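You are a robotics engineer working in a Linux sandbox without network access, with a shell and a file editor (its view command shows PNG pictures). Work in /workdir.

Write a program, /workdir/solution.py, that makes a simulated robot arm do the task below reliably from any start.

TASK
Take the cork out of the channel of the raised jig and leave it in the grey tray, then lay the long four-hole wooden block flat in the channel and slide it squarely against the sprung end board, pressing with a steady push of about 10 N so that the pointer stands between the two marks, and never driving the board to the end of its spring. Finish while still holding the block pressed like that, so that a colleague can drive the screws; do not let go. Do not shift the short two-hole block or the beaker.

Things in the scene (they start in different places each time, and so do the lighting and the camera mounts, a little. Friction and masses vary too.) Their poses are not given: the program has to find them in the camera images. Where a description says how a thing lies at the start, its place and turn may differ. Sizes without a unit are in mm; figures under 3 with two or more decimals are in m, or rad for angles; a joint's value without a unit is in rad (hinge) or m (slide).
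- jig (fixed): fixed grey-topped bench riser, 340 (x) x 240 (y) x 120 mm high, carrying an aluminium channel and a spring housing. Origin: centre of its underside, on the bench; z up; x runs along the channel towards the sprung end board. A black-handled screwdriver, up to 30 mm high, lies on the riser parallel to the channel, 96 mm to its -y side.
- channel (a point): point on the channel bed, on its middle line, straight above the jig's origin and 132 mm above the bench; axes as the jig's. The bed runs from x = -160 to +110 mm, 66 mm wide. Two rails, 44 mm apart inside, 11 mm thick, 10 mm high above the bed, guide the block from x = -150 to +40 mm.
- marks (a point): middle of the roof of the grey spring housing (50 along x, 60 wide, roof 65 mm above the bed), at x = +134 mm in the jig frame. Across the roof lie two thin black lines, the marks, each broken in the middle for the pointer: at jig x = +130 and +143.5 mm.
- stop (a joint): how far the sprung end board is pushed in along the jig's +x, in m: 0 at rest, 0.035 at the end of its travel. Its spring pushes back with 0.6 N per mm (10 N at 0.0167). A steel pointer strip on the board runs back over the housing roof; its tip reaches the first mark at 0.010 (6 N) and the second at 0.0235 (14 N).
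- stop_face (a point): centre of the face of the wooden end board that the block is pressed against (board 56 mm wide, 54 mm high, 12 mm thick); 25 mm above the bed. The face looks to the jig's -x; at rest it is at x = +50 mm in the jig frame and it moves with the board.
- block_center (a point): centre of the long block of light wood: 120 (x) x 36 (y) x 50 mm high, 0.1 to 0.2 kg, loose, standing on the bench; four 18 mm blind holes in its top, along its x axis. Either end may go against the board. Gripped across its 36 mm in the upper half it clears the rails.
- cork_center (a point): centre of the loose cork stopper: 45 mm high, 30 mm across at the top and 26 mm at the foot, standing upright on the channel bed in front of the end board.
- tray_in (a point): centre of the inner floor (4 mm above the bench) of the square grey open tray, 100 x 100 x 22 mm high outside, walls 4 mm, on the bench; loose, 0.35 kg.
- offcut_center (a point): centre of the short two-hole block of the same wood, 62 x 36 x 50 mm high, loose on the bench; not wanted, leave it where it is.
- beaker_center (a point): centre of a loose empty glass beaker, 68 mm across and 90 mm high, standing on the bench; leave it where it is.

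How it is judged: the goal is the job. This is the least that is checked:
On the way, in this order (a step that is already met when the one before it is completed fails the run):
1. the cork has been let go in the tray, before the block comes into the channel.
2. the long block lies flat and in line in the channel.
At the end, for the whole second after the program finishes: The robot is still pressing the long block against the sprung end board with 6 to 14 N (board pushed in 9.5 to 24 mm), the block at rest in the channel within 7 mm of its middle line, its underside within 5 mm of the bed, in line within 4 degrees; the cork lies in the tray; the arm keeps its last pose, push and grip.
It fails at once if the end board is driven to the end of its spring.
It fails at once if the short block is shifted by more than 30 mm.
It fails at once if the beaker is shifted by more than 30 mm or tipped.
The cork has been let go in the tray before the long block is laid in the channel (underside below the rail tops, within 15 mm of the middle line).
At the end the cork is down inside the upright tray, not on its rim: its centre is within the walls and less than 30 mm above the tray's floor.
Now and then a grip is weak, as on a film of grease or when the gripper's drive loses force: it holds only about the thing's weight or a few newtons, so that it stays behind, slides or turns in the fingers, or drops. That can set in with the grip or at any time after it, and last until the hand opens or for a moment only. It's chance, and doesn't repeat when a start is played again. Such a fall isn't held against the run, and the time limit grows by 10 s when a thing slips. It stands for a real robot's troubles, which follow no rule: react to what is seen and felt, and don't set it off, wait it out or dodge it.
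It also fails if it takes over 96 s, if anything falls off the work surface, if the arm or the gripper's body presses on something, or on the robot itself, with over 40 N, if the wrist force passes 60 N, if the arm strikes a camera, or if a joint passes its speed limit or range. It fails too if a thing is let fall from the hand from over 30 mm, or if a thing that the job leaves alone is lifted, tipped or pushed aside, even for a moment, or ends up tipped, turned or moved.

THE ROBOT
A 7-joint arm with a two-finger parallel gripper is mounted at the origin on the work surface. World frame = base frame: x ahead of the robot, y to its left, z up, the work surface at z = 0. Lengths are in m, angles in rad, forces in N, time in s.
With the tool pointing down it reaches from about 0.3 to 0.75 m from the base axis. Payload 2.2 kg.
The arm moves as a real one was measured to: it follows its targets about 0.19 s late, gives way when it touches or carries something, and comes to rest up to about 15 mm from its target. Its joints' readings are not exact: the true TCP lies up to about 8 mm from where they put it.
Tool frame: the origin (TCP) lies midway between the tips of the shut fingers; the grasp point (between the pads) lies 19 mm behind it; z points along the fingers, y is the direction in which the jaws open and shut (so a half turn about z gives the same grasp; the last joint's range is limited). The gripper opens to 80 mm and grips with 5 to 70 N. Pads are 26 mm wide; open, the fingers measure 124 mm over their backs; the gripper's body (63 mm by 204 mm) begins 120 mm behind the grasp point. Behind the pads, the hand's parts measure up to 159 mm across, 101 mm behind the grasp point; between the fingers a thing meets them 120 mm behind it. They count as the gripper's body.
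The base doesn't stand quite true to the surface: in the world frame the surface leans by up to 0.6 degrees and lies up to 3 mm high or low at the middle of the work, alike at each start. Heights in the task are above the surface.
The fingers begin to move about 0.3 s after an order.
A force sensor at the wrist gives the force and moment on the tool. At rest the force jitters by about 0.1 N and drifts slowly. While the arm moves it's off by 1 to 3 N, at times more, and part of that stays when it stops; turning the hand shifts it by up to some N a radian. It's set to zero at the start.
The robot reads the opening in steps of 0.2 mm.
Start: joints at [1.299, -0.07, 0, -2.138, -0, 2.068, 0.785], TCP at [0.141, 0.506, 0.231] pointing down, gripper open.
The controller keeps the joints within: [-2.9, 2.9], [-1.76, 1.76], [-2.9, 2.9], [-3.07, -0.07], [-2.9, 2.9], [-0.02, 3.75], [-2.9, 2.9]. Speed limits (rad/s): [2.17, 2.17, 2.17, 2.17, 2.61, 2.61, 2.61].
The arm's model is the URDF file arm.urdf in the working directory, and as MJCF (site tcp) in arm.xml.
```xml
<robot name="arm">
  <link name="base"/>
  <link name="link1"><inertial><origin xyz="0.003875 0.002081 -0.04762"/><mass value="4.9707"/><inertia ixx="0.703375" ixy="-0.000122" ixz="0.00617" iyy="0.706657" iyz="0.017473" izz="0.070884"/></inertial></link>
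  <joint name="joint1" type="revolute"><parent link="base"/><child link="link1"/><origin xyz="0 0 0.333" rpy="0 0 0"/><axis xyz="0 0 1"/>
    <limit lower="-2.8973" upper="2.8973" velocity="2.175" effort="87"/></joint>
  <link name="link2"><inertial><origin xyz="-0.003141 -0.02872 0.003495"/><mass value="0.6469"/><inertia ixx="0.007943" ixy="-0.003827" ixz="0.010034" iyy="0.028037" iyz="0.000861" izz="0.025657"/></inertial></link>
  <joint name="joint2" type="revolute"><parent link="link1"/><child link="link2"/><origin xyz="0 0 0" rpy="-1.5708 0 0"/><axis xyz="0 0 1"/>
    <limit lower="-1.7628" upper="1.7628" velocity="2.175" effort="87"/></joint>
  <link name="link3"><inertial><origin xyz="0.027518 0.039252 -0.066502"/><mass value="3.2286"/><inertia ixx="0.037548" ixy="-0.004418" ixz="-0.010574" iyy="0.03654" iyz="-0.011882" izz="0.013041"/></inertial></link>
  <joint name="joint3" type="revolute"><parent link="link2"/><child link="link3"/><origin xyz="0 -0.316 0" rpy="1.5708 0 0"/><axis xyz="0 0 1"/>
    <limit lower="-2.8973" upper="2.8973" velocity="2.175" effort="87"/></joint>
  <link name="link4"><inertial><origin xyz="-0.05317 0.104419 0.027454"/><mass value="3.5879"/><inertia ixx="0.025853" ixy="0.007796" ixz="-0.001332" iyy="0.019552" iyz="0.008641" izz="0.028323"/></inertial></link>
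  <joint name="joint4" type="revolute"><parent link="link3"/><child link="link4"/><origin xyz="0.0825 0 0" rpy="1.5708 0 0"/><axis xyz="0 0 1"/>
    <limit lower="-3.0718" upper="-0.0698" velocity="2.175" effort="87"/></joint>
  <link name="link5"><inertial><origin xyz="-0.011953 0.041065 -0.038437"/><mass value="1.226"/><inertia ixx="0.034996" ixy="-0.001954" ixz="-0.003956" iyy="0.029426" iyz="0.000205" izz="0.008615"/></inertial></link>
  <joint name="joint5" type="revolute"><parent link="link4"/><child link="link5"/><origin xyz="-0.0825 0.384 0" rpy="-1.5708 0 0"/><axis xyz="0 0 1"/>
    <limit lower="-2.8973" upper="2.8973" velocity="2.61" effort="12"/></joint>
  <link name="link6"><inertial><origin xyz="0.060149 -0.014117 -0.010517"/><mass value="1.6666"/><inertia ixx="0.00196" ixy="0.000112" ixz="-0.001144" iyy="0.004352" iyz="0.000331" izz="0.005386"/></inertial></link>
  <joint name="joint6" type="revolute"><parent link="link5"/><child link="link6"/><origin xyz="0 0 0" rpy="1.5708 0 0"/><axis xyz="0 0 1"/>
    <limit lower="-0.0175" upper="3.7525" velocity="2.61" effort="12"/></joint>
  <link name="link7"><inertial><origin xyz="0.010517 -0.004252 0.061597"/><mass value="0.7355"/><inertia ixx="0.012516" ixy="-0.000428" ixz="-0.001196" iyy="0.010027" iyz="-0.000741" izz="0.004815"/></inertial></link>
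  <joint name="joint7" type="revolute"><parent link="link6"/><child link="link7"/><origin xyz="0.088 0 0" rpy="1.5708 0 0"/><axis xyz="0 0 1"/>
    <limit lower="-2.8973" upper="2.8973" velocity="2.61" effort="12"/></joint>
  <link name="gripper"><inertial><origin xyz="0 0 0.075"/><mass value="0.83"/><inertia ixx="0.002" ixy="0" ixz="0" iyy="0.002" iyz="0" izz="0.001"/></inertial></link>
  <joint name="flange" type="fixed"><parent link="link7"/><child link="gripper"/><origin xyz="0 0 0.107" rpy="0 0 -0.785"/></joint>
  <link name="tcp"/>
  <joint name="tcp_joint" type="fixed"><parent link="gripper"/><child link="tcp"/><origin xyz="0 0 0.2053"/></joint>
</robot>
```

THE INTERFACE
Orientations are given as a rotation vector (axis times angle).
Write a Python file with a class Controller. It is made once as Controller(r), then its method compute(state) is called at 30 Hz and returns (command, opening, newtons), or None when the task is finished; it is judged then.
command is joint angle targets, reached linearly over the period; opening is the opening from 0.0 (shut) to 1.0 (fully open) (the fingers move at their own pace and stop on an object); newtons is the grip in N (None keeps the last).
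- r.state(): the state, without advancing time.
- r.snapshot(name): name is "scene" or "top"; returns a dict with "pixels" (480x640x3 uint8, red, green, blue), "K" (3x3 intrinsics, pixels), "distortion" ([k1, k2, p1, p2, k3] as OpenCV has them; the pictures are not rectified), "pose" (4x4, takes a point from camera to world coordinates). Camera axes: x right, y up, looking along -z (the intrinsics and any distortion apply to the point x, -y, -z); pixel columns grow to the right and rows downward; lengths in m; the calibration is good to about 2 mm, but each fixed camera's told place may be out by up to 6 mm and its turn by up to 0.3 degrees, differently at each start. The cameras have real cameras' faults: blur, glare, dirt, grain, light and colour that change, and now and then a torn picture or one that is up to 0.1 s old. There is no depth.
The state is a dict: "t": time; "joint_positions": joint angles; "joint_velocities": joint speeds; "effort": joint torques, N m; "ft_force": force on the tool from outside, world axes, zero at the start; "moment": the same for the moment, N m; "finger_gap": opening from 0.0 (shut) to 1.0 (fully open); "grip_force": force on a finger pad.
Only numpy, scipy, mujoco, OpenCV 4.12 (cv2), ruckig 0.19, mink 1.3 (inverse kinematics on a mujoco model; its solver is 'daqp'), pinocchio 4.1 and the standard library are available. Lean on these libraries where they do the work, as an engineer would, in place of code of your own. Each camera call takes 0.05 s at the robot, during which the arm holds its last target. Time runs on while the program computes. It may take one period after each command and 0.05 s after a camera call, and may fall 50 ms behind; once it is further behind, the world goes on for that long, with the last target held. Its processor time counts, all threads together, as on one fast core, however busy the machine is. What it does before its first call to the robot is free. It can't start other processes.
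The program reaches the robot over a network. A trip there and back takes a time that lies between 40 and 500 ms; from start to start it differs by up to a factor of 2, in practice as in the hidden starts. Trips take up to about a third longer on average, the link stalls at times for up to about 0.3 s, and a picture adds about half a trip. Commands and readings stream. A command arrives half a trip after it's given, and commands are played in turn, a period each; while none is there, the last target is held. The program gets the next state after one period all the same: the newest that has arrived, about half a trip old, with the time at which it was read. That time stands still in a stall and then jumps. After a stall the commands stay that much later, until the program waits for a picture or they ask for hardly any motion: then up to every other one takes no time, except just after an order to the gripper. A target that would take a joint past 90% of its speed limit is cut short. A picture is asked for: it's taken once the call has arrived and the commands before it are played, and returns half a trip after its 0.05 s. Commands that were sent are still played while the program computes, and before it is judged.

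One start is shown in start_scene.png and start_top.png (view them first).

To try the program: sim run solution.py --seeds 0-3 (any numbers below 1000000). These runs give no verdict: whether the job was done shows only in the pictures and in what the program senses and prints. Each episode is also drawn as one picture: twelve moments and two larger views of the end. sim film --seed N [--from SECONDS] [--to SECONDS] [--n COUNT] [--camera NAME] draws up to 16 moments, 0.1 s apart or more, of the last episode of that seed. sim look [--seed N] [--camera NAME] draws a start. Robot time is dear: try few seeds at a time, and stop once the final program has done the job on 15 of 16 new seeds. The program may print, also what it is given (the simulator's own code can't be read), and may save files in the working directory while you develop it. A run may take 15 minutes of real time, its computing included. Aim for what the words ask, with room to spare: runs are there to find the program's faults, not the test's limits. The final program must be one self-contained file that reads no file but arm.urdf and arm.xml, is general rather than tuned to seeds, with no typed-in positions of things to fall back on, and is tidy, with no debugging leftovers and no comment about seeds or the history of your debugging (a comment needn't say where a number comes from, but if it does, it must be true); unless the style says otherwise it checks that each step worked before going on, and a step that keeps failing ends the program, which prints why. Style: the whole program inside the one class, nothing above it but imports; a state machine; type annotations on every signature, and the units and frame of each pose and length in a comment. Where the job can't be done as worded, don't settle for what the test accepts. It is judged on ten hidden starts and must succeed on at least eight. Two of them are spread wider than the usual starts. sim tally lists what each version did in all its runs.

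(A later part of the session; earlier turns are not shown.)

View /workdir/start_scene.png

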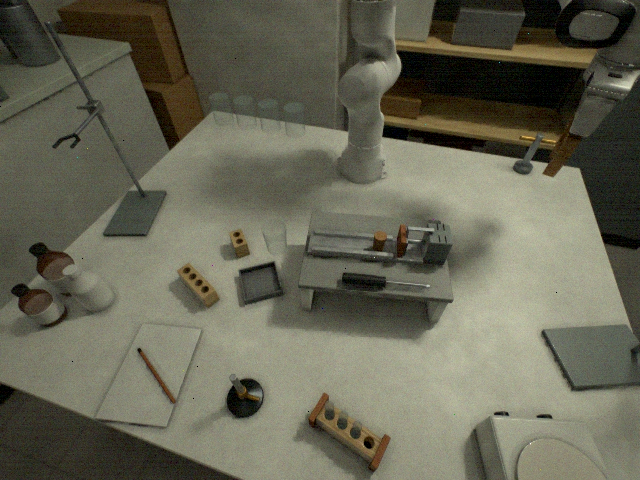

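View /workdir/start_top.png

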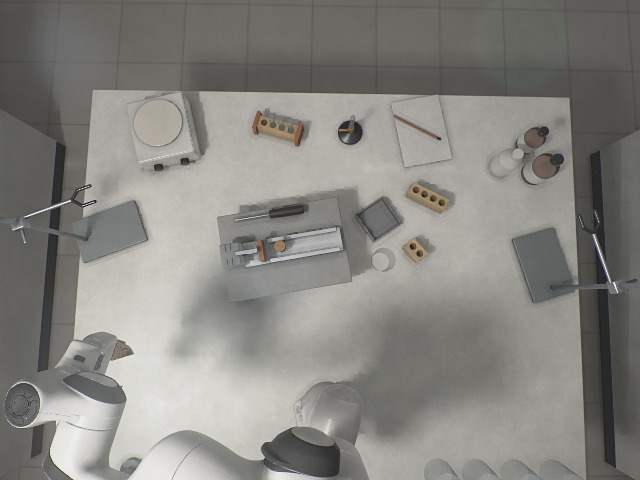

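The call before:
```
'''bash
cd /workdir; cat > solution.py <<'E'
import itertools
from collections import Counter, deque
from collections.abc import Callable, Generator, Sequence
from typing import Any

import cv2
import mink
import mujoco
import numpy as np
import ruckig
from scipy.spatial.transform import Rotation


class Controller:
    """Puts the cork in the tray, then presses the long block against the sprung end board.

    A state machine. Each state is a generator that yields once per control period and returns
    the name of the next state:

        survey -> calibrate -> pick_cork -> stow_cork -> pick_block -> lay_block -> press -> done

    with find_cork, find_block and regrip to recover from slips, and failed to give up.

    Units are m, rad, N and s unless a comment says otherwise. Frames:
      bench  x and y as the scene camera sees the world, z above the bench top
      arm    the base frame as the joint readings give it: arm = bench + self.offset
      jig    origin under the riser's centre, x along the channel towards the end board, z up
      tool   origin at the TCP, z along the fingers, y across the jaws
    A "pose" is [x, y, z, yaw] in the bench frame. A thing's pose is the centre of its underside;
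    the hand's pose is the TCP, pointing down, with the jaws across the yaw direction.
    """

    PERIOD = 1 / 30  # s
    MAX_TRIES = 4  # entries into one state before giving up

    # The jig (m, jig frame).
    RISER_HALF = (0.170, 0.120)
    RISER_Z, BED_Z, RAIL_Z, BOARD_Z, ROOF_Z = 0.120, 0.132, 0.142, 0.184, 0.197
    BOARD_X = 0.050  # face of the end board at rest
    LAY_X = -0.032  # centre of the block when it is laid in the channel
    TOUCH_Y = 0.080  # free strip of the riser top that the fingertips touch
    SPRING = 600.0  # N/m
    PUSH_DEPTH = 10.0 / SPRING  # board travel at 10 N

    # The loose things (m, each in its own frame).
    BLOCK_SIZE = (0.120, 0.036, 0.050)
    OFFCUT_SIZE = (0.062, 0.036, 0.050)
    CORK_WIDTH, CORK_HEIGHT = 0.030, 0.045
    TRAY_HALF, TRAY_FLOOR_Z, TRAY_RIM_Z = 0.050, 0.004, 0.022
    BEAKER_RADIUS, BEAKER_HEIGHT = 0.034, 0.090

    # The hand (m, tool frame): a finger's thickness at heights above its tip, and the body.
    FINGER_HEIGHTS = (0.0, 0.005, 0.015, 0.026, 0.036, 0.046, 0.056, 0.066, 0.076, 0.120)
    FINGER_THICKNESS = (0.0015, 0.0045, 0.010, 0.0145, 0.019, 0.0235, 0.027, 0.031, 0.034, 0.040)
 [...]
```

View /workdir/pics/z.png

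```text
0 calibrate 1.07 [ 0.011 -0.01   0.     0.005] {'cork': [2.27], 'tray': [2.32, 1.15], 'block': [2.21, 1.34], 'offcut': [2.07, 0.99]} board [-0.001  2.418] cork [-0.058 -0.001] 0.064
1 calibrate 1.06 [-0.01  -0.003  0.     0.006] {'cork': [1.58], 'tray': [2.02, 1.25], 'block': [2.28, 1.59], 'offcut': [2.12, 1.01]} board [-0.     2.219] cork [-0.009  0.004] 0.064
2 calibrate 1.05 [-0.005  0.001  0.     0.001] {'cork': [2.24], 'tray': [2.25, 1.24], 'block': [2.16, 1.46], 'offcut': [2.13, 1.14]} board [-0.     2.575] cork [-0.03   0.001] 0.064
3 calibrate 1.04 [0.002 0.005 0.    0.003] {'cork': [2.18], 'tray': [2.07, 1.22], 'block': [2.08, 1.3], 'offcut': [1.92, 0.9]} board [-0.     2.472] cork [-0.08   0.002] 0.064
4 calibrate 1.02 [ 0.002 -0.002  0.     0.005] {'cork': [2.21], 'tray': [2.22, 1.18], 'block': [2.19, 1.61], 'offcut': [2.2, 1.12]} board [0.001 2.637] cork [-0.084 -0.   ] 0.064
5 calibrate 1.06 [0.001 0.002 0.    0.008] {'cork': [2.22], 'tray': [2.31, 1.04], 'block': [2.47, 2.13], 'offcut': [2.36, 0.86]} board [-0.     2.058] cork [-0.03  -0.001] 0.064
6 calibrate 0.97 [0.006 0.003 0.    0.001] {'cork': [2.21], 'tray': [2.08, 1.09], 'block': [2.16, 1.52], 'offcut': [2.13, 0.98]} board [0.001 2.706] cork [ 0.009 -0.002] 0.064
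7 calibrate 0.96 [0.008 0.002 0.    0.001] {'cork': [2.13], 'tray': [2.3, 1.47], 'block': [2.49, 1.78], 'offcut': [2.21, 1.02]} board [-0.001  2.476] cork [-0.003 -0.001] 0.064
8 calibrate 0.97 [ 0.     0.003  0.    -0.002] {'cork': [2.15], 'tray': [2.29, 1.52], 'block': [2.42, 1.69], 'offcut': [2.21, 1.06]} board [-0.     2.689] cork [-0.06   0.002] 0.061
9 calibrate 0.97 [-0.008 -0.001  0.     0.004] {'cork': [2.28], 'tray': [1.93, 1.72], 'block': [2.41, 1.66], 'offcut': [2.27, 1.12]} board [0.001 2.453] cork [-0.018  0.003] 0.064
10 calibrate 1.0 [0.004 0.005 0.    0.001] {'cork': [2.31], 'tray': [2.09, 1.18], 'block': [2.32, 1.41], 'offcut': [2.22, 1.06]} board [0.    2.415] cork [-0.039 -0.003] 0.064
11 calibrate 1.03 [ 0.007 -0.004  0.     0.   ] {'cork': [2.02], 'tray': [2.35, 1.55], 'block': [2.57, 1.78], 'offcut': [2.48, 1.19]} board [-0.001  2.408] cork [-0.056 -0.002] 0.064
12 calibrate 1.09 [ 0.006 -0.002  0.     0.001] {'cork': [2.11], 'tray': [2.28, 1.32], 'block': [2.31, 1.53], 'offcut': [2.12, 0.81]} board [-0.001  2.642] cork [-0.075  0.003] 0.064
13 calibrate 1.03 [-0.005 -0.003  0.     0.   ] {'cork': [2.18], 'tray': [2.13, 1.17], 'block': [2.01, 1.62], 'offcut': [2.19, 0.83]} board [-0.001  2.426] cork [-0.083  0.004] 0.064
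14 calibrate 1.02 [ 0.004 -0.002  0.     0.005] {'cork': [2.12], 'tray': [2.27, 1.17], 'block': [2.34, 1.48], 'offcut': [2.27, 1.0]} board [0.    2.348] cork [-0.027  0.001] 0.064
15 calibrate 1.0 [ 0.005 -0.003  0.    -0.001] {'cork': [2.21], 'tray': [2.36, 1.25], 'block': [2.5, 2.03], 'offcut': [2.4, 1.05]} board [-0.001  2.603] cork [-0.034 -0.002] 0.064
16 calibrate 1.0 [0.012 0.008 0.    0.001] {'cork': [2.04], 'tray': [2.07, 1.05], 'block': [2.15, 1.49], 'offcut': [2.27, 0.94]} board [-0.     2.079] cork [-0.028 -0.004] 0.064
17 calibrate 1.04 [ 0.013 -0.005  0.     0.   ] {'cork': [2.26], 'tray': [2.27, 1.13], 'block': [2.4, 1.29], 'offcut': [2.06, 1.08]} board [0.    2.373] cork [-0.068 -0.001] 0.064
18 calibrate 0.97 [ 0.006 -0.     0.     0.002] {'cork': [2.07], 'tray': [2.12, 1.09], 'block': [2.31, 1.58], 'offcut': [2.23, 0.88]} board [-0.    2.17] cork [ 0.007 -0.001] 0.057999999999999996
19 calibrate 1.06 [-0.004 -0.004  0.     0.   ] {'cork': [2.15], 'tray': [2.33, 1.3], 'block': [2.6, 1.67], 'offcut': [2.46, 1.09]} board [-0.     2.531] cork [-0.061  0.003] 0.064
```

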